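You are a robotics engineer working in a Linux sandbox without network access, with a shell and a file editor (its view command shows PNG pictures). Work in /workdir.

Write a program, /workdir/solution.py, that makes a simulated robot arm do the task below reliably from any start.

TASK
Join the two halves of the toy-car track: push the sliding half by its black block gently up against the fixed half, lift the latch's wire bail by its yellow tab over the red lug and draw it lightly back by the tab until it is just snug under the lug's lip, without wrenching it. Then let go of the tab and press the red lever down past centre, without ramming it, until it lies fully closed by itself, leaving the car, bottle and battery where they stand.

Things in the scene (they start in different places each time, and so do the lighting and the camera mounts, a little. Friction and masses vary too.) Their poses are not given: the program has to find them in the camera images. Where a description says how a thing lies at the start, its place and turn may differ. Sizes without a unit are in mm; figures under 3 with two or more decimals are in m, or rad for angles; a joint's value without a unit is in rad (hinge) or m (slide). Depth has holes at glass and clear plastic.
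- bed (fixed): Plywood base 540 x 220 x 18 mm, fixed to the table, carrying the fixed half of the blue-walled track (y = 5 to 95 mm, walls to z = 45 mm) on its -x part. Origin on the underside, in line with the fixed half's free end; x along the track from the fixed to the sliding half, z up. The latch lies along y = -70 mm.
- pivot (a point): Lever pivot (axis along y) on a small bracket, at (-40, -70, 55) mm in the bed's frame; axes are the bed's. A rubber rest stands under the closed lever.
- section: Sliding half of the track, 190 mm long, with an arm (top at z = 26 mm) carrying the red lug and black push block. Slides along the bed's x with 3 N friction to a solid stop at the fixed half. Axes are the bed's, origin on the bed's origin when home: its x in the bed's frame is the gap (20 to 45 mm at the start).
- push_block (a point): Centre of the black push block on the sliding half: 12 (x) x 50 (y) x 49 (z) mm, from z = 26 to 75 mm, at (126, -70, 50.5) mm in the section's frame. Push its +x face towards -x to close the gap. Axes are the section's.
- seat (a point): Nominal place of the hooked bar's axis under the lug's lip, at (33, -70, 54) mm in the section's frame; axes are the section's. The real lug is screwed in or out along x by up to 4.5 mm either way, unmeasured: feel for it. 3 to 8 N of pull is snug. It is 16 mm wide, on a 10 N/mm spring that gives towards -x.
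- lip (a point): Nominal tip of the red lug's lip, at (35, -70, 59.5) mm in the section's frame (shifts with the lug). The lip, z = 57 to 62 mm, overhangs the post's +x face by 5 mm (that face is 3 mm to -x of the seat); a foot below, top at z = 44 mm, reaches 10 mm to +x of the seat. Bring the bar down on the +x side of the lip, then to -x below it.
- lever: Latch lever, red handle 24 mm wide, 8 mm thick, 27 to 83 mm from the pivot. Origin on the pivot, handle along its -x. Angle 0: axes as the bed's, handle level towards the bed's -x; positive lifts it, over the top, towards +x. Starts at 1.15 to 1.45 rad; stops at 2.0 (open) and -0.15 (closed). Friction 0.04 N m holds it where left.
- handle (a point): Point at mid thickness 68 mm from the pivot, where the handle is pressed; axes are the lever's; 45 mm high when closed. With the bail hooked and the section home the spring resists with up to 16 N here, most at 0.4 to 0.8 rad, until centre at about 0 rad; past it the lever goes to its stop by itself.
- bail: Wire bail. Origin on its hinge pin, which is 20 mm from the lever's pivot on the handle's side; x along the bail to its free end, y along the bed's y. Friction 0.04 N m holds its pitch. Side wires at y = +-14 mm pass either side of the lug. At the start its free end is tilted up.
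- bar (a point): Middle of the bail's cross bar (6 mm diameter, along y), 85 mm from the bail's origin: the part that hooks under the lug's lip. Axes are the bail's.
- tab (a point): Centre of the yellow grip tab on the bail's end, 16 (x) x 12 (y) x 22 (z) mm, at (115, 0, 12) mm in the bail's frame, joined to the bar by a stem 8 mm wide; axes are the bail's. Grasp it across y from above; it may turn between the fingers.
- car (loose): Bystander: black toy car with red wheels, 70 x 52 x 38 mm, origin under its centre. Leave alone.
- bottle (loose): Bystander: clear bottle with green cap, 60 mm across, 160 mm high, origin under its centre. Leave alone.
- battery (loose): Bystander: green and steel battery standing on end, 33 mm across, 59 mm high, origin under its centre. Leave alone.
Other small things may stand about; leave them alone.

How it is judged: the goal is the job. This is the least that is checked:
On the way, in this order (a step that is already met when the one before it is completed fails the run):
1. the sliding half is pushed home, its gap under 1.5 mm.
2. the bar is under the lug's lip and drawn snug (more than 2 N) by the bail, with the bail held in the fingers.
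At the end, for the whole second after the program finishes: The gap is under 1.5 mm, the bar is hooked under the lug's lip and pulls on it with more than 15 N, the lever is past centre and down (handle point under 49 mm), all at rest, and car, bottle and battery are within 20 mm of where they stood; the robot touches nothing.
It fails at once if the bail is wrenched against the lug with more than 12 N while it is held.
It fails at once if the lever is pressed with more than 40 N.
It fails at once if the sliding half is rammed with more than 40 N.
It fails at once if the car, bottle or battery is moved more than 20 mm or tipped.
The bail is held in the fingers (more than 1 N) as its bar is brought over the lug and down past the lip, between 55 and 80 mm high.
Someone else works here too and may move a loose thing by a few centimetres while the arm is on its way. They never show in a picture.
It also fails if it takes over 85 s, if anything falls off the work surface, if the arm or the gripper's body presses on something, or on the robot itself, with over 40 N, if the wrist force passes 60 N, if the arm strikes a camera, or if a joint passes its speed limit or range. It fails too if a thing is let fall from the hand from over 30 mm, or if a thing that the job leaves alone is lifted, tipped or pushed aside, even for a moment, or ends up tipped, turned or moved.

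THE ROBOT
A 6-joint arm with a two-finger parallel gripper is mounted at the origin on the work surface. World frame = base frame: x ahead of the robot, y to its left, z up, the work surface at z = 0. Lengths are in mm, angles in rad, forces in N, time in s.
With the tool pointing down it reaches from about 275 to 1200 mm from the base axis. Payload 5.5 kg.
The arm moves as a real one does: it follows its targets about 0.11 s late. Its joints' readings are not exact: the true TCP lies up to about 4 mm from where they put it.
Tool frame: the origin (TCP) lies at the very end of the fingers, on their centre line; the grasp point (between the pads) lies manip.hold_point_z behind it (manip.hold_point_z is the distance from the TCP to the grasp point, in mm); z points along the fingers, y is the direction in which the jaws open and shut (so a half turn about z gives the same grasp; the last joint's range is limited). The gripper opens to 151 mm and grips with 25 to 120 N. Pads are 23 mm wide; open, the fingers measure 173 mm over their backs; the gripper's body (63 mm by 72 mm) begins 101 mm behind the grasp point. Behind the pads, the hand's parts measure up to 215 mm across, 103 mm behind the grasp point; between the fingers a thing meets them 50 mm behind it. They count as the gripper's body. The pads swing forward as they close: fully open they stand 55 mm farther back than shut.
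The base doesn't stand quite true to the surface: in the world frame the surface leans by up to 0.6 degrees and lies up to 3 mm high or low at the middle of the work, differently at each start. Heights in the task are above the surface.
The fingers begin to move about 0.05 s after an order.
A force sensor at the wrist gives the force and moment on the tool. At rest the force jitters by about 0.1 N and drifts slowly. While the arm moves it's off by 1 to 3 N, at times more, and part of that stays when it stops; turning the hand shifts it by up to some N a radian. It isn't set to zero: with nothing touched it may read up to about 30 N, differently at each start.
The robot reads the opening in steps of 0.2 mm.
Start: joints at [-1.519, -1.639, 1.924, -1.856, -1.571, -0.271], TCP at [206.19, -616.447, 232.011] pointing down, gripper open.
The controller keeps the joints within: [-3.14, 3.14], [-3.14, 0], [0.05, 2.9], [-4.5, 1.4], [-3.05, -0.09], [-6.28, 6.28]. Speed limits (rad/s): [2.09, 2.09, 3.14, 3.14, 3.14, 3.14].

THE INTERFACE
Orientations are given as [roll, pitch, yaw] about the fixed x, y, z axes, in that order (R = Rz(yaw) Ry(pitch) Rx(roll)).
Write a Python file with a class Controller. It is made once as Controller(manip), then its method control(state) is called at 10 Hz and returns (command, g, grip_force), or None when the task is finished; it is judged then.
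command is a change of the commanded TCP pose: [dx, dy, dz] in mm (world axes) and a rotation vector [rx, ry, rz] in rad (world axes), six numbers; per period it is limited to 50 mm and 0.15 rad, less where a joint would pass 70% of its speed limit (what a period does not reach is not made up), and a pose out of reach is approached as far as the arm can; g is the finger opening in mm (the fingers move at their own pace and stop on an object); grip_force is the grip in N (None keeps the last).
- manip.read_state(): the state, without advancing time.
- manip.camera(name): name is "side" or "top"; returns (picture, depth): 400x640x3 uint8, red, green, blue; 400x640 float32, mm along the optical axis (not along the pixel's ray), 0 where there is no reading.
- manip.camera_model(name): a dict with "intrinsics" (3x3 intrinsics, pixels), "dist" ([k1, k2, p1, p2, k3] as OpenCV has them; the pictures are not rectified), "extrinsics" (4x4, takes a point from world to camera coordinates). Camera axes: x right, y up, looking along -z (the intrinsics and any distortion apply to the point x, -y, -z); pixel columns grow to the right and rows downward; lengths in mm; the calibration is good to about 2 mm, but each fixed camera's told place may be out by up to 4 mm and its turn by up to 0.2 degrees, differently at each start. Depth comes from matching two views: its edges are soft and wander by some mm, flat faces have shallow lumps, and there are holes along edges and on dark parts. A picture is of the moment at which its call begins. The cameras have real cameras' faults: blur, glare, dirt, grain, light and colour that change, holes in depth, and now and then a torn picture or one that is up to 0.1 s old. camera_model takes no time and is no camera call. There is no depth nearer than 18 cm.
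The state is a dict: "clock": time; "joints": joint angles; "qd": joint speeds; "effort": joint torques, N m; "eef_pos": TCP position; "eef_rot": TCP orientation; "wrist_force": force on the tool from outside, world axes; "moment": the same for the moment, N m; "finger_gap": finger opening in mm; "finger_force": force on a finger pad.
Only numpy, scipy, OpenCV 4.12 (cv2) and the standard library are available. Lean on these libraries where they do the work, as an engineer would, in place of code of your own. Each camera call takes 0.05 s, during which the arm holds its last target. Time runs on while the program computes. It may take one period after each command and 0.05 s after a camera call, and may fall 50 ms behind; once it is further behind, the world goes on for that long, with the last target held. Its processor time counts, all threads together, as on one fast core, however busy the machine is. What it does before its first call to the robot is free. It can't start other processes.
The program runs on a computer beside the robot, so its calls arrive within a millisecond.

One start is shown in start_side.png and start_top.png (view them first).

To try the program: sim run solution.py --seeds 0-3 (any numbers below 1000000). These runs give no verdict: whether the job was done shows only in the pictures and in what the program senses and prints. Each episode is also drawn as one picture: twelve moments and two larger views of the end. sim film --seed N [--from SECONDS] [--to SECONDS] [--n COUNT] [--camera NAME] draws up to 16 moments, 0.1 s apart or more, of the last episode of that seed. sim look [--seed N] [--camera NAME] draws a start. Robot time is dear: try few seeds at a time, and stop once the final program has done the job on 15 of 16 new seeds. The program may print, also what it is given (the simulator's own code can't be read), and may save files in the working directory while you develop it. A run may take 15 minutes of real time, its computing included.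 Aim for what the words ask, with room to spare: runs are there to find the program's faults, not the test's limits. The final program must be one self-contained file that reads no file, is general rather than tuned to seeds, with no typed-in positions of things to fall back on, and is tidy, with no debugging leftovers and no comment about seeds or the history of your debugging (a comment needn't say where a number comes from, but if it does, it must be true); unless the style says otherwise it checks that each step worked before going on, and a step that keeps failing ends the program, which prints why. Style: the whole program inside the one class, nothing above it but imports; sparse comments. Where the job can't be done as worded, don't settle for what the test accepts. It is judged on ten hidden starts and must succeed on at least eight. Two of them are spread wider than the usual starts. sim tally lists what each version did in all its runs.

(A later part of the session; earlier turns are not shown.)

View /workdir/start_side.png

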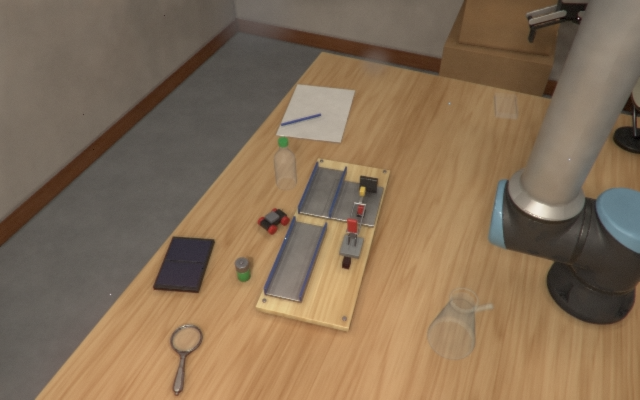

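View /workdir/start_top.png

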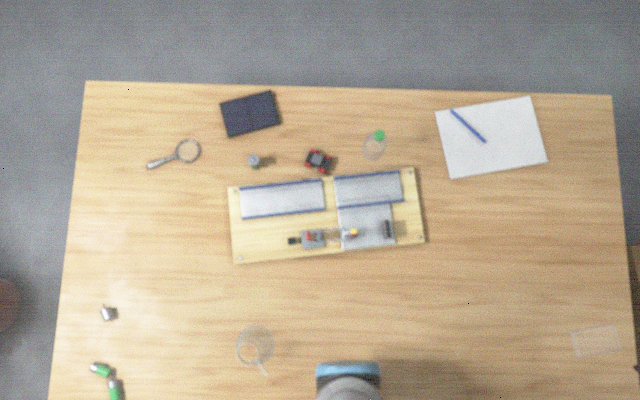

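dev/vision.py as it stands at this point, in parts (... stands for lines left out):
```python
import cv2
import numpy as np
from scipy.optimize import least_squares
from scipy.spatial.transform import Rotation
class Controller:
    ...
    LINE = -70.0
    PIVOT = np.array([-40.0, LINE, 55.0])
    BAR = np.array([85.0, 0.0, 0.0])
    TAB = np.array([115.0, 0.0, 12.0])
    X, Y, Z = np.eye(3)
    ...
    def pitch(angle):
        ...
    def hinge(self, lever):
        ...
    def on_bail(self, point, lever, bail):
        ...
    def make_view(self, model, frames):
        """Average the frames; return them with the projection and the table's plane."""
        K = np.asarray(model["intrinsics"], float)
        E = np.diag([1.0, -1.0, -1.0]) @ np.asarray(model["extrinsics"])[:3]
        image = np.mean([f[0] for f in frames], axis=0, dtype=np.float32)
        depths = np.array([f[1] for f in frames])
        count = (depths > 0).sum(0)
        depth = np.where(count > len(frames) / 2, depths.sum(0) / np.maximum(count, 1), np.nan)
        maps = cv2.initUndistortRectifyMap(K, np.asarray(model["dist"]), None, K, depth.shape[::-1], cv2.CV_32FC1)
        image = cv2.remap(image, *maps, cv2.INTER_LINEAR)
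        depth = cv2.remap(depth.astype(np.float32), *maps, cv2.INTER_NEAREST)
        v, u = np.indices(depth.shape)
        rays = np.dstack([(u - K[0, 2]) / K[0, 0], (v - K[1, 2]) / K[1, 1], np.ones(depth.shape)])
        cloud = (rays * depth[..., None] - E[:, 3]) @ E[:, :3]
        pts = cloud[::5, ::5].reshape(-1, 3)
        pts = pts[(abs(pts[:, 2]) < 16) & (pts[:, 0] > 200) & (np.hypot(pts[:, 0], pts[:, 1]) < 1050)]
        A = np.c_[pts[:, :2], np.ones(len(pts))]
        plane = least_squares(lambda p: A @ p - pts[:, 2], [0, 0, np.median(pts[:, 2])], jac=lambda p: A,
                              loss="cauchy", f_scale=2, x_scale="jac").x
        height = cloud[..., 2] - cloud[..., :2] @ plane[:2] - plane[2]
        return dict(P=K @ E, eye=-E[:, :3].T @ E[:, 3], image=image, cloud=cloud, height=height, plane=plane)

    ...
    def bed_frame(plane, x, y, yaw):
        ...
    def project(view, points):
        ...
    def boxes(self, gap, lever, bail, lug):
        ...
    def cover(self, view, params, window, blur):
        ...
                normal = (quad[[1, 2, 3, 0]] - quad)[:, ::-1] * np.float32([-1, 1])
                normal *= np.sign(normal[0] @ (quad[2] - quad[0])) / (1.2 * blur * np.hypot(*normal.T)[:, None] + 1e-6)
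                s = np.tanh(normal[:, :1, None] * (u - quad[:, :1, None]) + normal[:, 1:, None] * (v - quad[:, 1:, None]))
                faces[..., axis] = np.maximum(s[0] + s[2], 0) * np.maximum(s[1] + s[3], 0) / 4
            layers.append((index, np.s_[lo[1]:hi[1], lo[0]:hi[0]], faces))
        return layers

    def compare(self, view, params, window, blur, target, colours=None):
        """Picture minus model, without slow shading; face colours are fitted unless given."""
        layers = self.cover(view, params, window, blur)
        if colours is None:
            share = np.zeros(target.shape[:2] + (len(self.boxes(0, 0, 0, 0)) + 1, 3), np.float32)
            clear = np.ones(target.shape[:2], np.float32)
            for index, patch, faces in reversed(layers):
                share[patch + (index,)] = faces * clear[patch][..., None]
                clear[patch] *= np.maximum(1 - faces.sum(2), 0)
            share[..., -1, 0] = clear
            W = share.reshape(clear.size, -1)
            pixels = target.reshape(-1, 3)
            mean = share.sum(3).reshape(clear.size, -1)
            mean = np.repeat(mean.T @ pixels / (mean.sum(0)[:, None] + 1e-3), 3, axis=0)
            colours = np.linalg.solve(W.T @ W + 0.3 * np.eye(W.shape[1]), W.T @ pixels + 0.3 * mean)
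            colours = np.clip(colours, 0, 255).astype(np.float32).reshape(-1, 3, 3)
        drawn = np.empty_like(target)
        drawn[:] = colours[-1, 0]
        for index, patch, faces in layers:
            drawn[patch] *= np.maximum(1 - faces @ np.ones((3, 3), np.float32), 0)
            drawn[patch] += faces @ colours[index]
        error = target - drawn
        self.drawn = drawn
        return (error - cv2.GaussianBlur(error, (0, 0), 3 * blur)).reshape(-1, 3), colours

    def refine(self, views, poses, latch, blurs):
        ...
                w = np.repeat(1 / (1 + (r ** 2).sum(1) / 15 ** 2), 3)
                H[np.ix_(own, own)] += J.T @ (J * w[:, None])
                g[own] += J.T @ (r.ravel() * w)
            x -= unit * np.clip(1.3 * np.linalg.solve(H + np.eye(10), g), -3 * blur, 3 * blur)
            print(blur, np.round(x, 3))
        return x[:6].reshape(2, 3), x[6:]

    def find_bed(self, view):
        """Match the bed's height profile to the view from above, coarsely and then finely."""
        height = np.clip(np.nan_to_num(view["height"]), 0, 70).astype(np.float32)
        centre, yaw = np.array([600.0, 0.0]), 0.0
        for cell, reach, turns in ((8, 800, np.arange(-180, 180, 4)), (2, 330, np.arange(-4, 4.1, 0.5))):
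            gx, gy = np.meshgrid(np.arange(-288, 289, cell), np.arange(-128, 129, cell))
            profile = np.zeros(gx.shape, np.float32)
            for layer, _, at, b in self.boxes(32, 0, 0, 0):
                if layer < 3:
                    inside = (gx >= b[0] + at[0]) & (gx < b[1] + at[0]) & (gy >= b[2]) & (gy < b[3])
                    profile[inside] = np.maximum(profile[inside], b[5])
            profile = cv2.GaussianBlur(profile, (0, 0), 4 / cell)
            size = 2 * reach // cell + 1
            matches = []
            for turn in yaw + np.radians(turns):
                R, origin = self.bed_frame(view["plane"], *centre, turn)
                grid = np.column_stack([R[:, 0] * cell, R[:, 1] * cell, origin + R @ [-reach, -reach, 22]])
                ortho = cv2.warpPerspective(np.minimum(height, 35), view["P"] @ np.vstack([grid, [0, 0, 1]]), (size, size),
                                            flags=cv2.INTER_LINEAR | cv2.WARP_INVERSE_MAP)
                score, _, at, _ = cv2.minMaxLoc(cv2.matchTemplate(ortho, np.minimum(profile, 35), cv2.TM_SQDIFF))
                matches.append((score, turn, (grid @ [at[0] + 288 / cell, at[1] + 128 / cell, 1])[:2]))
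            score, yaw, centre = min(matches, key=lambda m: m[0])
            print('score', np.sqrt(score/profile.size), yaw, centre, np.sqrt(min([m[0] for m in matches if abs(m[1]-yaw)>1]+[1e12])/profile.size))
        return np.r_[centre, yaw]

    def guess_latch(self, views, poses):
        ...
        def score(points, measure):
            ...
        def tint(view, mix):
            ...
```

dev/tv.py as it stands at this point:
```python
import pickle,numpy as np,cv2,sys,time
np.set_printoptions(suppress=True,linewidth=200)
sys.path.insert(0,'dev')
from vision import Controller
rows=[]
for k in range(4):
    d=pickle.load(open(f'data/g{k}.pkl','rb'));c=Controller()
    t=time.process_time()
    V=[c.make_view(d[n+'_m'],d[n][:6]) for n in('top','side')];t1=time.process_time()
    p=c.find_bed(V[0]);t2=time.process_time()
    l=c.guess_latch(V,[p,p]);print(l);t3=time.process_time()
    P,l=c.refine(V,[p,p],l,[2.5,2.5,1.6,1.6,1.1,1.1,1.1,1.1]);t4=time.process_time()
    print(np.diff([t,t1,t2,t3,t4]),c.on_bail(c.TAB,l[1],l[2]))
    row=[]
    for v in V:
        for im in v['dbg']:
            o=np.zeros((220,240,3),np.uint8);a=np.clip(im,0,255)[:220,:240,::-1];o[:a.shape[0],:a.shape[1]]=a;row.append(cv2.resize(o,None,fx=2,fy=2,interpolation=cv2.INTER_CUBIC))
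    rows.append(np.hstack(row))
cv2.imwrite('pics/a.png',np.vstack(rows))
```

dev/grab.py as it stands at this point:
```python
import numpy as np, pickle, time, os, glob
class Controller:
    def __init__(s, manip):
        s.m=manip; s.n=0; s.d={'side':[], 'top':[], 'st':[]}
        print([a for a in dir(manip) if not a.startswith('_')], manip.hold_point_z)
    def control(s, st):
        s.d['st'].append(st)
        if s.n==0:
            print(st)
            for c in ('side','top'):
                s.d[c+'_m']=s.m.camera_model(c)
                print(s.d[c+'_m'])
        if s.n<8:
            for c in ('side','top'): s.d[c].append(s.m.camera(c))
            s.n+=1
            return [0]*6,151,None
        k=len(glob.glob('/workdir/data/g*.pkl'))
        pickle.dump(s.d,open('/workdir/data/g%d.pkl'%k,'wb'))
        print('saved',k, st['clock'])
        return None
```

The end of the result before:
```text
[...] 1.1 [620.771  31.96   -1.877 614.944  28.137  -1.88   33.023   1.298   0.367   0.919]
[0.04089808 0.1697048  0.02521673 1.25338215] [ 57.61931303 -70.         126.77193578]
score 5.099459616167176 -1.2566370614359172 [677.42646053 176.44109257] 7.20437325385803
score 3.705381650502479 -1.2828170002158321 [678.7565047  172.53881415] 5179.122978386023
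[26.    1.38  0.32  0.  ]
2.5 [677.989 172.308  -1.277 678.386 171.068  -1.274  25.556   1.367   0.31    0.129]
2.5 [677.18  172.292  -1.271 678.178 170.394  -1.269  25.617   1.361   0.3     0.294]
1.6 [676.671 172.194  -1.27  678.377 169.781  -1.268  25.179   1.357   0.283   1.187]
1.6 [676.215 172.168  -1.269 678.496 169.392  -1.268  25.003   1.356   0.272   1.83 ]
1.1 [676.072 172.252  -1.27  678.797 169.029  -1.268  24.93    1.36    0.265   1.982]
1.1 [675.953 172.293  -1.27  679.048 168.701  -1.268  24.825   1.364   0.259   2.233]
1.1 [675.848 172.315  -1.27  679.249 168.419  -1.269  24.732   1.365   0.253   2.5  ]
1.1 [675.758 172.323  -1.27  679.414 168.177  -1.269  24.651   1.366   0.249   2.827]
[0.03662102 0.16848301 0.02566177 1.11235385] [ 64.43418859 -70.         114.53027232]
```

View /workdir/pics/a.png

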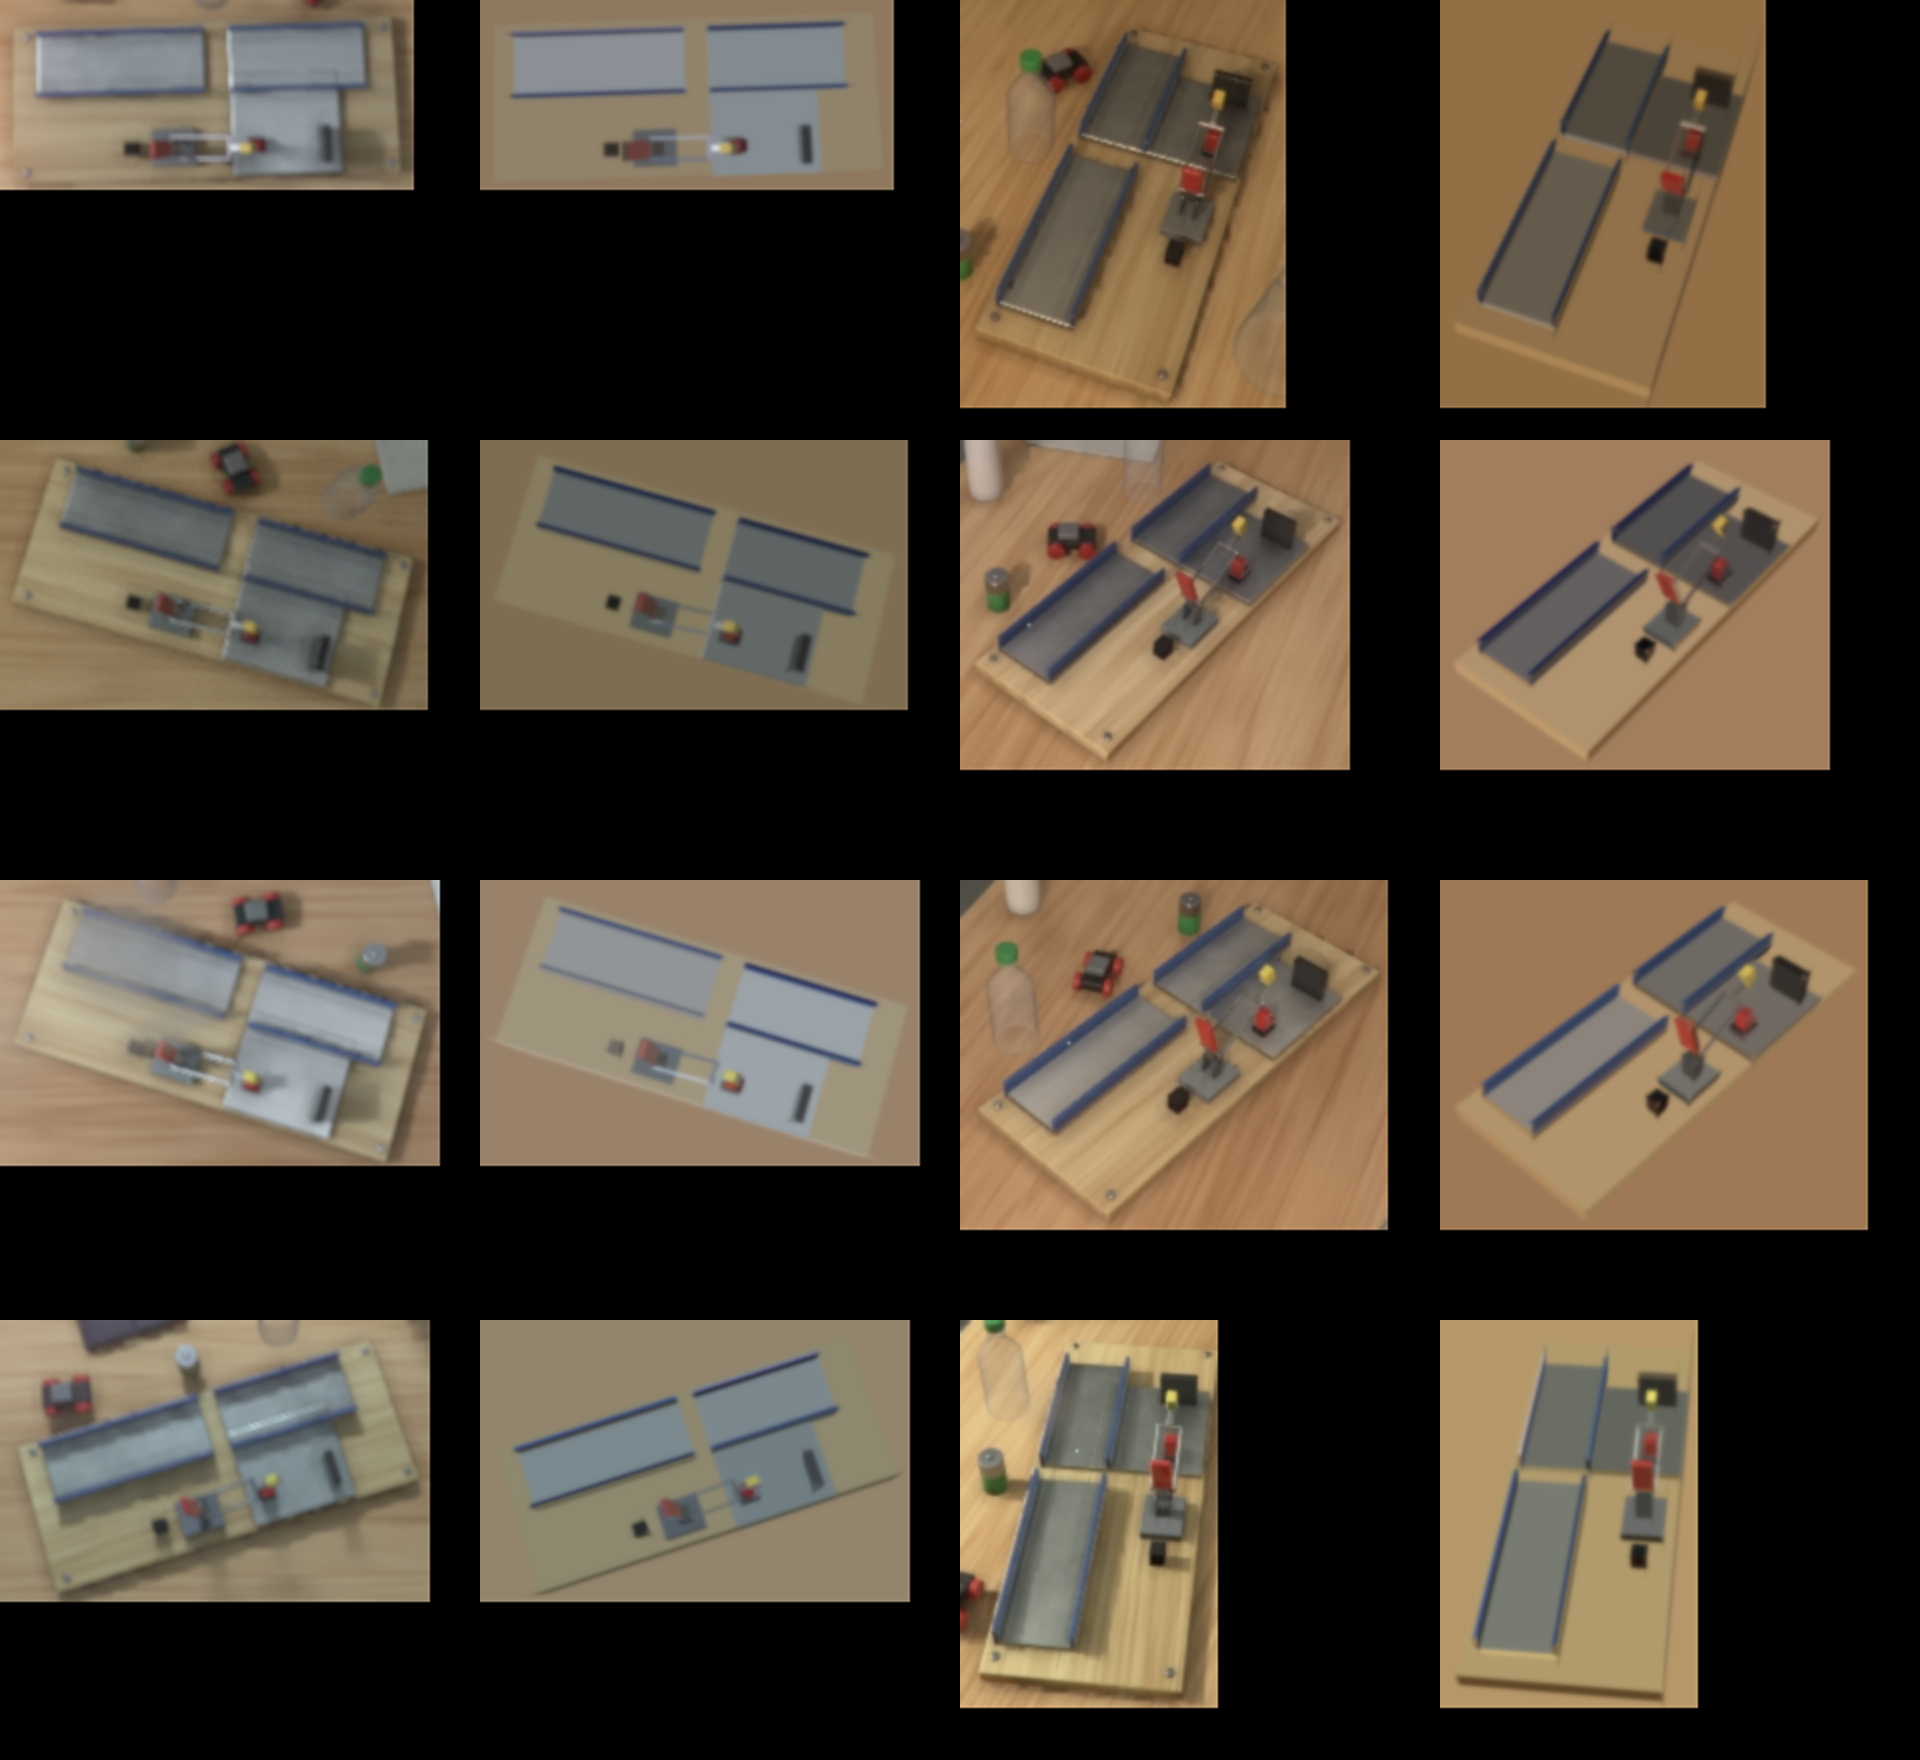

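```bash
cd /workdir; python3 - <<'E'
s=open('dev/vision.py').read()
a=s.index("    def compare(");b=s.index("    def find_bed(")
s=s[:a]+'''    def draw(self, layers, colours, shape):
        drawn = np.full(shape, colours[-1, 0], np.float32)
        for index, patch, faces in layers:
            drawn[patch] *= np.maximum(1 - faces @ np.ones((3, 3), np.float32), 0)
            drawn[patch] += faces @ colours[index]
        return drawn

    def linearise(self, view, params, steps, blur):
        """Normal equations of picture minus model, with each face's colour free and slow shading ignored."""
        def detail(a):
            return (a - cv2.blur(a, (int(4 * blur) * 2 + 1,) * 2)).reshape(-1, a.shape[2])

        R, origin = self.bed_frame(view["plane"], *params[:3])
        hull = np.stack(np.meshgrid([-280, 280], [-120, 120], [0, 45]), -1).reshape(-1, 3)
        uv = self.project(view, np.vstack([hull, [-80, self.LINE, 170], [90, self.LINE, 170]]) @ R.T + origin)
        window = np.clip([uv.min(0), uv.max(0)], 0, view["height"].shape[::-1]).astype(int)
        seen = view["image"][window[0, 1]:window[1, 1], window[0, 0]:window[1, 0]]
        seen = cv2.GaussianBlur(seen, (0, 0), np.sqrt(blur ** 2 - view["blur"] ** 2))
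        layers = self.cover(view, params, window, blur)
        count = len(self.boxes(*params[3:])) + 1
        share = np.zeros(seen.shape[:2] + (count, 3), np.float32)
        clear = np.ones(seen.shape[:2], np.float32)
        for index, patch, faces in reversed(layers):
            share[patch + (index,)] = faces * clear[patch][..., None]
            clear[patch] *= np.maximum(1 - faces.sum(2), 0)
        share[..., -1, 0] = clear
        W, target = detail(share.reshape(seen.shape[:2] + (-1,))), detail(seen)
        alike = np.kron(np.eye(count), np.eye(3) - 1 / 3) * 0.5 + 1e-3 * np.eye(3 * count)
        weight = np.ones((len(W), 1), np.float32)
        for _ in range(2):
            weighted = W * weight
            inverse = np.linalg.inv(weighted.T @ W + alike).astype(np.float32)
            colours = inverse @ (weighted.T @ target)
            error = target - W @ colours
            used, weight = weight, 1 / (1 + (error ** 2).sum(1, keepdims=True) / 12 ** 2)
        colours = colours.reshape(count, 3, 3)
        drawn = self.draw(layers, colours, seen.shape)
        view['dbg'] = seen, drawn - drawn.mean((0, 1)) + seen.mean((0, 1)), error.reshape(seen.shape) * 3 + 128
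        J = np.hstack([detail(self.draw(self.cover(view, params + s, window, blur), colours, seen.shape) - drawn)
                       for s in steps])
        J = (J - W @ (inverse @ (weighted.T @ J))).reshape(len(W), len(steps), 3).transpose(1, 0, 2)
        weighted = (J * used).reshape(len(steps), -1)
        return weighted @ J.reshape(len(steps), -1).T, weighted @ error.ravel()

    def refine(self, views, poses, latch, blurs):
        """Robust Gauss-Newton fit of the bed's pose in each camera and the latch state they share."""
        x = np.r_[np.ravel(poses), latch]
        unit = 0.2 * np.array([1, 1, 0.005] * 2 + [1, 0.02, 0.01, 1])
        for blur in blurs:
            H, g = np.eye(10), np.zeros(10)
            for i, view in enumerate(views):
                own = np.r_[3 * i:3 * i + 3, 6:10]
                h, slope = self.linearise(view, x[own], np.diag(unit[own]), blur)
                H[np.ix_(own, own)] += h
                g[own] += slope
            x += unit * np.clip(1.4 * np.linalg.solve(H, g), -10 * blur, 10 * blur)
            if self.verbose: print(blur, np.round(x, 3))
        return x[:6].reshape(2, 3), x[6:]

'''+s[b:]
s=s.replace("plane=plane)","plane=plane, blur=0.8)").replace("    X, Y, Z =","    verbose=True\n    X, Y, Z =")
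open('dev/vision.py','w').write(s)
s=open('dev/tv.py').read()
s=s.replace("[2.5,2.5,1.6,1.6,1.1,1.1,1.1,1.1]","[2.5,1.8,1.4,1.1,1.1,1.1,1.1,1.1]").replace("for im in v['dbg']","for im in v['dbg'][1:]")
open('dev/tv.py','w').write(s)
E
OMP_NUM_THREADS=1 OPENBLAS_NUM_THREADS=1 python3 dev/tv.py
```

View /workdir/pics/a.png

```text
score 4.176826550529577 -1.53588974175501 [492.77056972  84.30495795] 6.806584851692953
score 3.07717317724365 -1.5184364492350666 [492.43872085  86.28992474] 5179.122978386023
[31.    1.14  0.46  0.  ]
2.5 [492.215  86.958  -1.516 490.424  87.478  -1.518  32.237   1.091   0.46    3.348]
1.8 [492.405  88.157  -1.514 490.706  87.089  -1.515  32.724   1.082   0.429   6.57 ]
1.4 [492.871  88.754  -1.514 491.837  86.279  -1.514  33.312   1.063   0.402   7.032]
1.1 [493.136  89.258  -1.515 492.797  85.85   -1.515  34.17    1.065   0.385   5.854]
1.1 [493.197  89.508  -1.515 493.071  85.235  -1.517  34.455   1.063   0.374   5.177]
1.1 [493.22   89.49   -1.515 493.131  84.907  -1.517  34.388   1.059   0.371   4.982]
1.1 [493.232  89.411  -1.515 493.137  84.713  -1.517  34.268   1.054   0.37    4.921]
1.1 [493.236  89.371  -1.515 493.142  84.662  -1.517  34.221   1.051   0.371   4.858]
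[0.07005303 0.1698477  0.02487507 1.16128178] [ 52.90823511 -70.         125.21792708]
score 5.13201852639399 -1.8151424220741028 [615.43612384 -37.00243301] 6.908205500552081
score 3.7848771078030583 -1.8325957145940461 [621.12217539 -38.70269684] 5179.122978386023
[31.    1.11  0.5   0.  ]
2.5 [621.613 -38.442  -1.831 620.999 -35.559  -1.826  33.279   1.163   0.468  -0.21 ]
1.8 [622.186 -37.416  -1.831 621.36  -34.795  -1.826  34.034   1.177   0.449  -0.026]
1.4 [622.564 -36.627  -1.832 621.812 -34.603  -1.826  34.547   1.176   0.448  -0.203]
1.1 [622.627 -36.367  -1.832 622.23  -34.524  -1.826  34.845   1.175   0.452  -0.582]
1.1 [622.673 -36.25   -1.832 622.612 -34.516  -1.827  35.005   1.175   0.45   -0.738]
1.1 [622.703 -36.187  -1.832 622.972 -34.566  -1.827  35.089   1.175   0.444  -0.747]
1.1 [622.725 -36.155  -1.832 623.32  -34.671  -1.828  35.125   1.175   0.438  -0.696]
1.1 [622.742 -36.14   -1.832 623.659 -34.818  -1.828  35.129   1.174   0.432  -0.617]
[0.04822474 0.16513888 0.02413932 1.27620452] [ 51.6926494  -70.         132.46993238]
score 4.4804791994129305 -1.8849555921538759 [617.49743517  27.81378212] 6.89775706381542
score 3.6314017088474375 -1.8849555921538759 [618.11607976  29.56847527] 5179.122978386023
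[32.    1.32  0.4   0.  ]
2.5 [621.303  32.254  -1.874 616.095  30.115  -1.883  33.58    1.323   0.434   1.44 ]
1.8 [620.873  32.752  -1.876 615.336  30.087  -1.881  34.281   1.321   0.423   1.537]
1.4 [620.428  32.815  -1.877 615.246  29.664  -1.881  34.258   1.312   0.395   1.54 ]
1.1 [620.256  32.757  -1.878 615.461  29.088  -1.881  34.108   1.303   0.373   1.218]
1.1 [620.152  32.628  -1.878 615.522  28.627  -1.881  33.901   1.292   0.364   0.983]
1.1 [620.09   32.521  -1.878 615.526  28.255  -1.881  33.728   1.284   0.362   0.789]
1.1 [620.046  32.415  -1.878 615.509  27.933  -1.881  33.57    1.278   0.362   0.614]
1.1 [620.015  32.326  -1.878 615.484  27.656  -1.881  33.438   1.274   0.361   0.445]
[0.05517037 0.1690381  0.02543261 1.41763645] [ 57.50960413 -70.         125.95578099]
score 5.099459616167176 -1.2566370614359172 [677.42646053 176.44109257] 7.20437325385803
score 3.705381650502479 -1.2828170002158321 [678.7565047  172.53881415] 5179.122978386023
[26.    1.38  0.32  0.  ]
2.5 [674.354 170.625  -1.281 678.588 169.565  -1.28   24.211   1.342   0.32    1.475]
1.8 [673.719 170.668  -1.28  679.109 168.721  -1.28   24.408   1.347   0.293   2.272]
1.4 [674.697 171.414  -1.281 679.629 168.125  -1.282  24.643   1.362   0.265   2.383]
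1.1 [675.566 171.661  -1.282 679.971 167.517  -1.282  24.414   1.372   0.255   1.907]
1.1 [676.325 171.796  -1.282 680.152 167.162  -1.282  24.235   1.371   0.251   1.167]
1.1 [676.916 171.903  -1.283 680.227 167.01   -1.283  24.128   1.369   0.248   0.056]
1.1 [677.331 171.984  -1.283 680.251 166.956  -1.283  24.096   1.368   0.249  -0.872]
1.1 [677.607 172.046  -1.284 680.259 166.932  -1.283  24.088   1.367   0.248  -1.399]
[0.03764535 0.17186871 0.02518186 1.20909109] [ 64.49845593 -70.         114.41923733]
```

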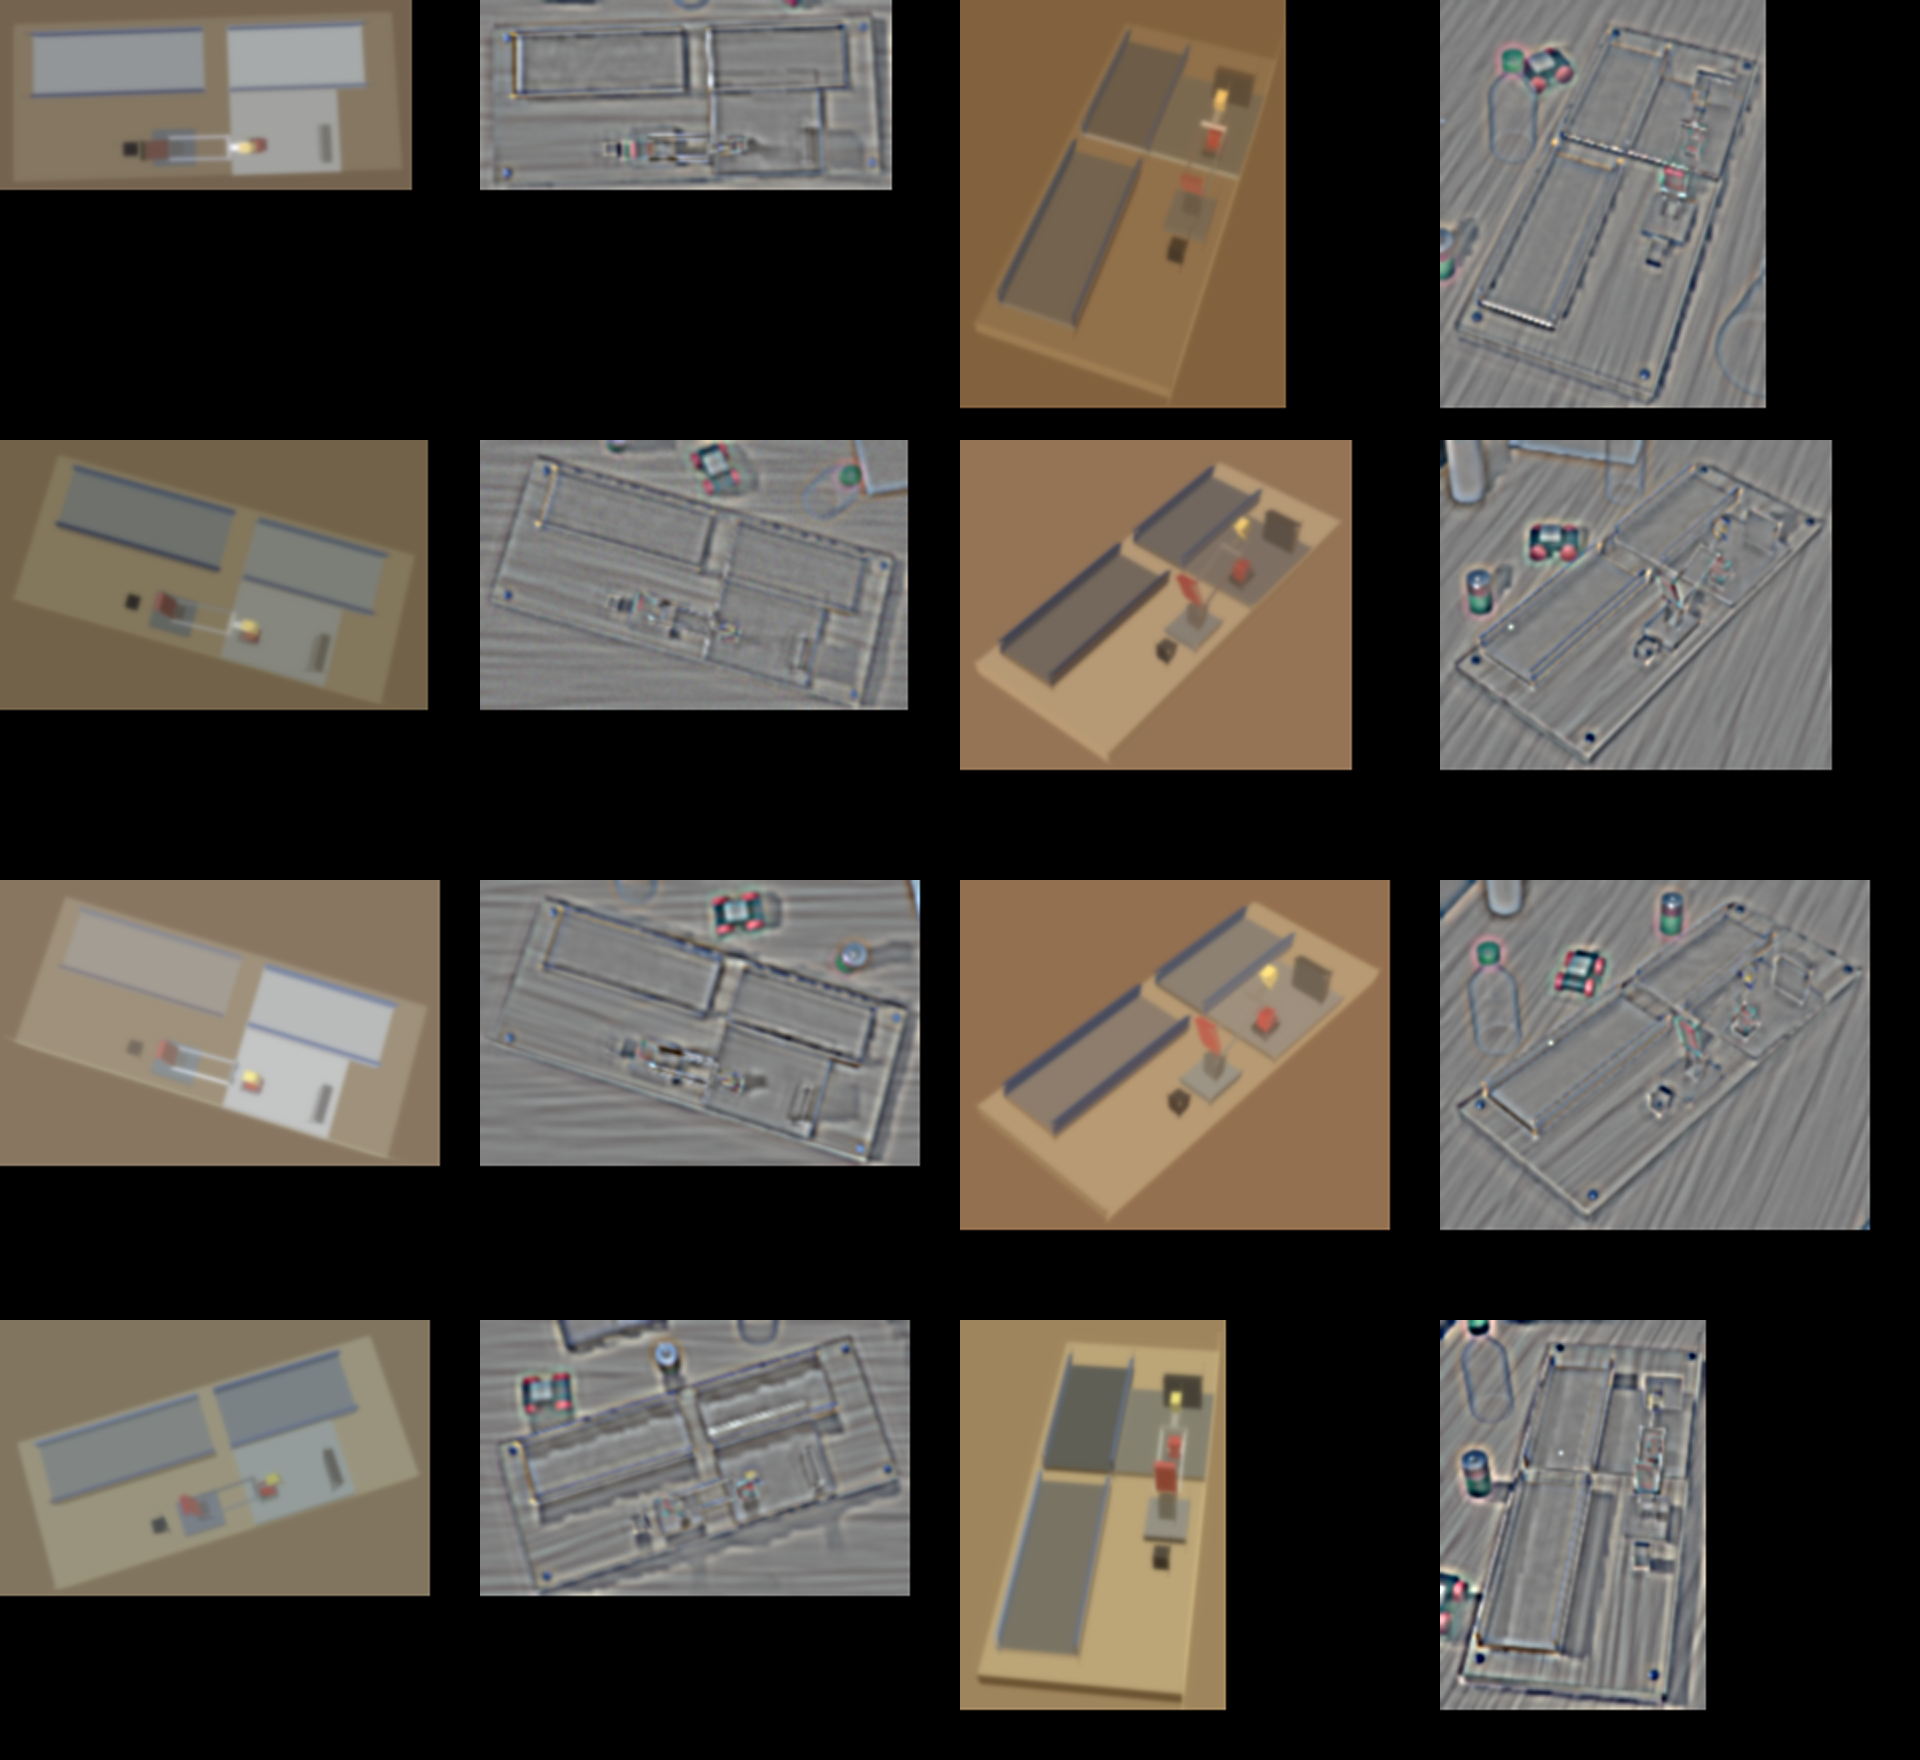

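```bash
cd /workdir; sed -i 's|np.eye(3) - 1 / 3) \* 0.5 + 1e-3|np.eye(3) - 1 / 3) * 0.05 + 1e-4|' dev/vision.py
cat > dev/cal.py <<'E'
import pickle,numpy as np,cv2,sys,time,glob
np.set_printoptions(suppress=True,linewidth=220,precision=2)
sys.path.insert(0,'dev')
from vision import Controller
D=dict(tl=-237,fz=26,wt=5,b0=-75,b1=-15,bw=25,bz=28,c0=-48,c1=-32,cw=10,cz=60,r0=-114,r1=-96,rw=9,rz=40,a0=0,a1=150,ay=-110,l0=16,l1=44,lw=12,lz=36,p0=20,wr=1.5,s0=0,sl=190,bx0=-270,wz=45,wy0=5,wy1=95,h0=27,h1=83,bt=0,bs=0)
N=list(D)
class C(Controller):
    verbose=False
    def boxes(self,gap,lever,bail,lug,*e):
        d=type('o',(),dict(zip(N,e)) if e else D)
        level = np.eye(3);bed = (level, np.zeros(3));section = (level, gap * self.X);hook = (level, (gap + lug) * self.X)
        handle = (self.pitch(lever), self.PIVOT);wire = (self.pitch(-bail), self.hinge(lever))
        return [
            (0, *bed, (d.bx0, d.bx0+540, -110, 110, 0, 18)),
            (1, *bed, (d.tl, 0, d.wy0, d.wy1, 18, d.fz)),
            (2, *bed, (d.tl, 0, d.wy0, d.wy0+d.wt, d.fz, d.wz)),
            (2, *bed, (d.tl, 0, d.wy1-d.wt, d.wy1, d.fz, d.wz)),
            (1, *bed, (d.b0, d.b1, -70-d.bw, -70+d.bw, 18, d.bz)),
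            (2, *bed, (d.c0, d.c1, -70-d.cw, -70+d.cw, d.bz, d.cz)),
            (2, *bed, (d.r0, d.r1, -70-d.rw, -70+d.rw, 18, d.rz)),
            (1, *section, (d.s0, d.sl, d.wy0, d.wy1, 18, d.fz)),
            (1, *section, (d.a0, d.a1, d.ay, d.wy0, 18, 26)),
            (2, *section, (d.s0, d.sl, d.wy0, d.wy0+d.wt, d.fz, d.wz)),
            (2, *section, (d.s0, d.sl, d.wy1-d.wt, d.wy1, d.fz, d.wz)),
            (2, *section, (120, 132, -95, -45, 26, 75)),
            (2, *section, (d.l0, d.l1, -70-d.lw, -70+d.lw, 26, d.lz)),
            (3, *hook, (30, 43, -78, -62, d.lz, 44)),
            (4, *hook, (d.p0, 30, -78, -62, d.lz, 57)),
            (5, *hook, (d.p0, 35, -78, -62, 57, 62)),
            (6, *wire, (0, 85, -14-d.wr, -14+d.wr, -1.5, 1.5)),
            (6, *wire, (0, 85, 14-d.wr, 14+d.wr, -1.5, 1.5)),
            (6, *wire, (82.5, 87.5, -15, 15, -2.5, 2.5)),
            (6, *wire, (88, 110, -4, 4, -2, 3)),
            (7, *wire, (107, 123, -6, 6, 1, 23)),
            (7, *handle, (-d.h1, -d.h0, -12, 12, -4, 4)),
        ]
    def cover(self,view,params,window,blur):
        return super().cover(view,params,window,blur+0.1*(params[-2+view['i']] if len(params)>7 else 0))
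c=C();S=[]
for f in sorted(glob.glob('data/g*.pkl')):
    d=pickle.load(open(f,'rb'))
    V=[c.make_view(d[n+'_m'],d[n][:6]) for n in('top','side')]
    for i,v in enumerate(V):v['i']=i
    p=c.find_bed(V[0]);l=c.guess_latch(V,[p,p]);P,l=c.refine(V,[p,p],l,[2.5,1.8,1.4,1.1,1.1])
    S.append((V,np.r_[P.ravel(),l]))
n=len(S);x=np.r_[np.concatenate([s[1] for s in S]),list(D.values())].astype(float);x0=x.copy()
unit=.2*np.r_[[1,1,.005,1,1,.005,1,.02,.01,1]*n,np.ones(len(N))]
for it in range(14):
    H=np.eye(len(x))*10;g=np.zeros(len(x))
    for k,(V,_) in enumerate(S):
        for i,v in enumerate(V):
            own=np.r_[10*k+3*i:10*k+3*i+3,10*k+6:10*k+10,10*n:len(x)]
            h,s=c.linearise(v,x[own],np.diag(unit[own]),1.0)
            H[np.ix_(own,own)]+=h;g[own]+=s
    x+=unit*np.clip(1.4*np.linalg.solve(H,g),-8,8)
print({k:round(float(v),1) for k,v in zip(N,x[10*n:])});print(x[:10*n].reshape(n,10))
rows=[]
for k,(V,_) in enumerate(S):
    print(c.on_bail(c.TAB,*x[10*k+7:10*k+9]))
    row=[]
    for v in V:
        for im in v['dbg'][1:]:
            o=np.zeros((220,240,3),np.uint8);a=np.clip(im,0,255)[:220,:240,::-1];o[:a.shape[0],:a.shape[1]]=a;row.append(cv2.resize(o,None,fx=2,fy=2,interpolation=cv2.INTER_CUBIC))
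    rows.append(np.hstack(row))
cv2.imwrite('pics/a.png',np.vstack(rows[:4]))
E
OMP_NUM_THREADS=1 OPENBLAS_NUM_THREADS=1 python3 dev/cal.py | grep -v score
```

View /workdir/pics/a.png

```text
{'tl': -235.6, 'fz': 25.7, 'wt': 8.1, 'b0': -74.6, 'b1': -12.6, 'bw': 25.8, 'bz': 27.9, 'c0': -45.6, 'c1': -32.2, 'cw': 11.6, 'cz': 63.6, 'r0': -112.0, 'r1': -90.2, 'rw': 8.8, 'rz': 39.3, 'a0': 1.0, 'a1': 150.4, 'ay': -110.7, 'l0': 18.1, 'l1': 41.6, 'lw': 9.8, 'lz': 31.8, 'p0': 20.5, 'wr': 2.0, 's0': 0.1, 'sl': 189.9, 'bx0': -270.1, 'wz': 41.9, 'wy0': 3.7, 'wy1': 96.4, 'h0': 26.9, 'h1': 82.1, 'bt': 2.6, 'bs': 1.2}
[[493.29  90.38  -1.51 492.78  85.83  -1.52  35.01   1.09   0.36   4.79]
 [622.87 -35.14  -1.83 626.05 -33.76  -1.83  36.6    1.19   0.39   0.27]
 [620.16  32.68  -1.88 616.66  28.17  -1.88  33.73   1.28   0.35   1.63]
 [677.71 172.63  -1.29 679.77 166.79  -1.28  24.16   1.38   0.26  -1.41]]
[ 54.11 -70.   124.57]
[ 54.24 -70.   128.75]
[ 58.11 -70.   125.02]
[ 64.05 -70.   116.16]
```

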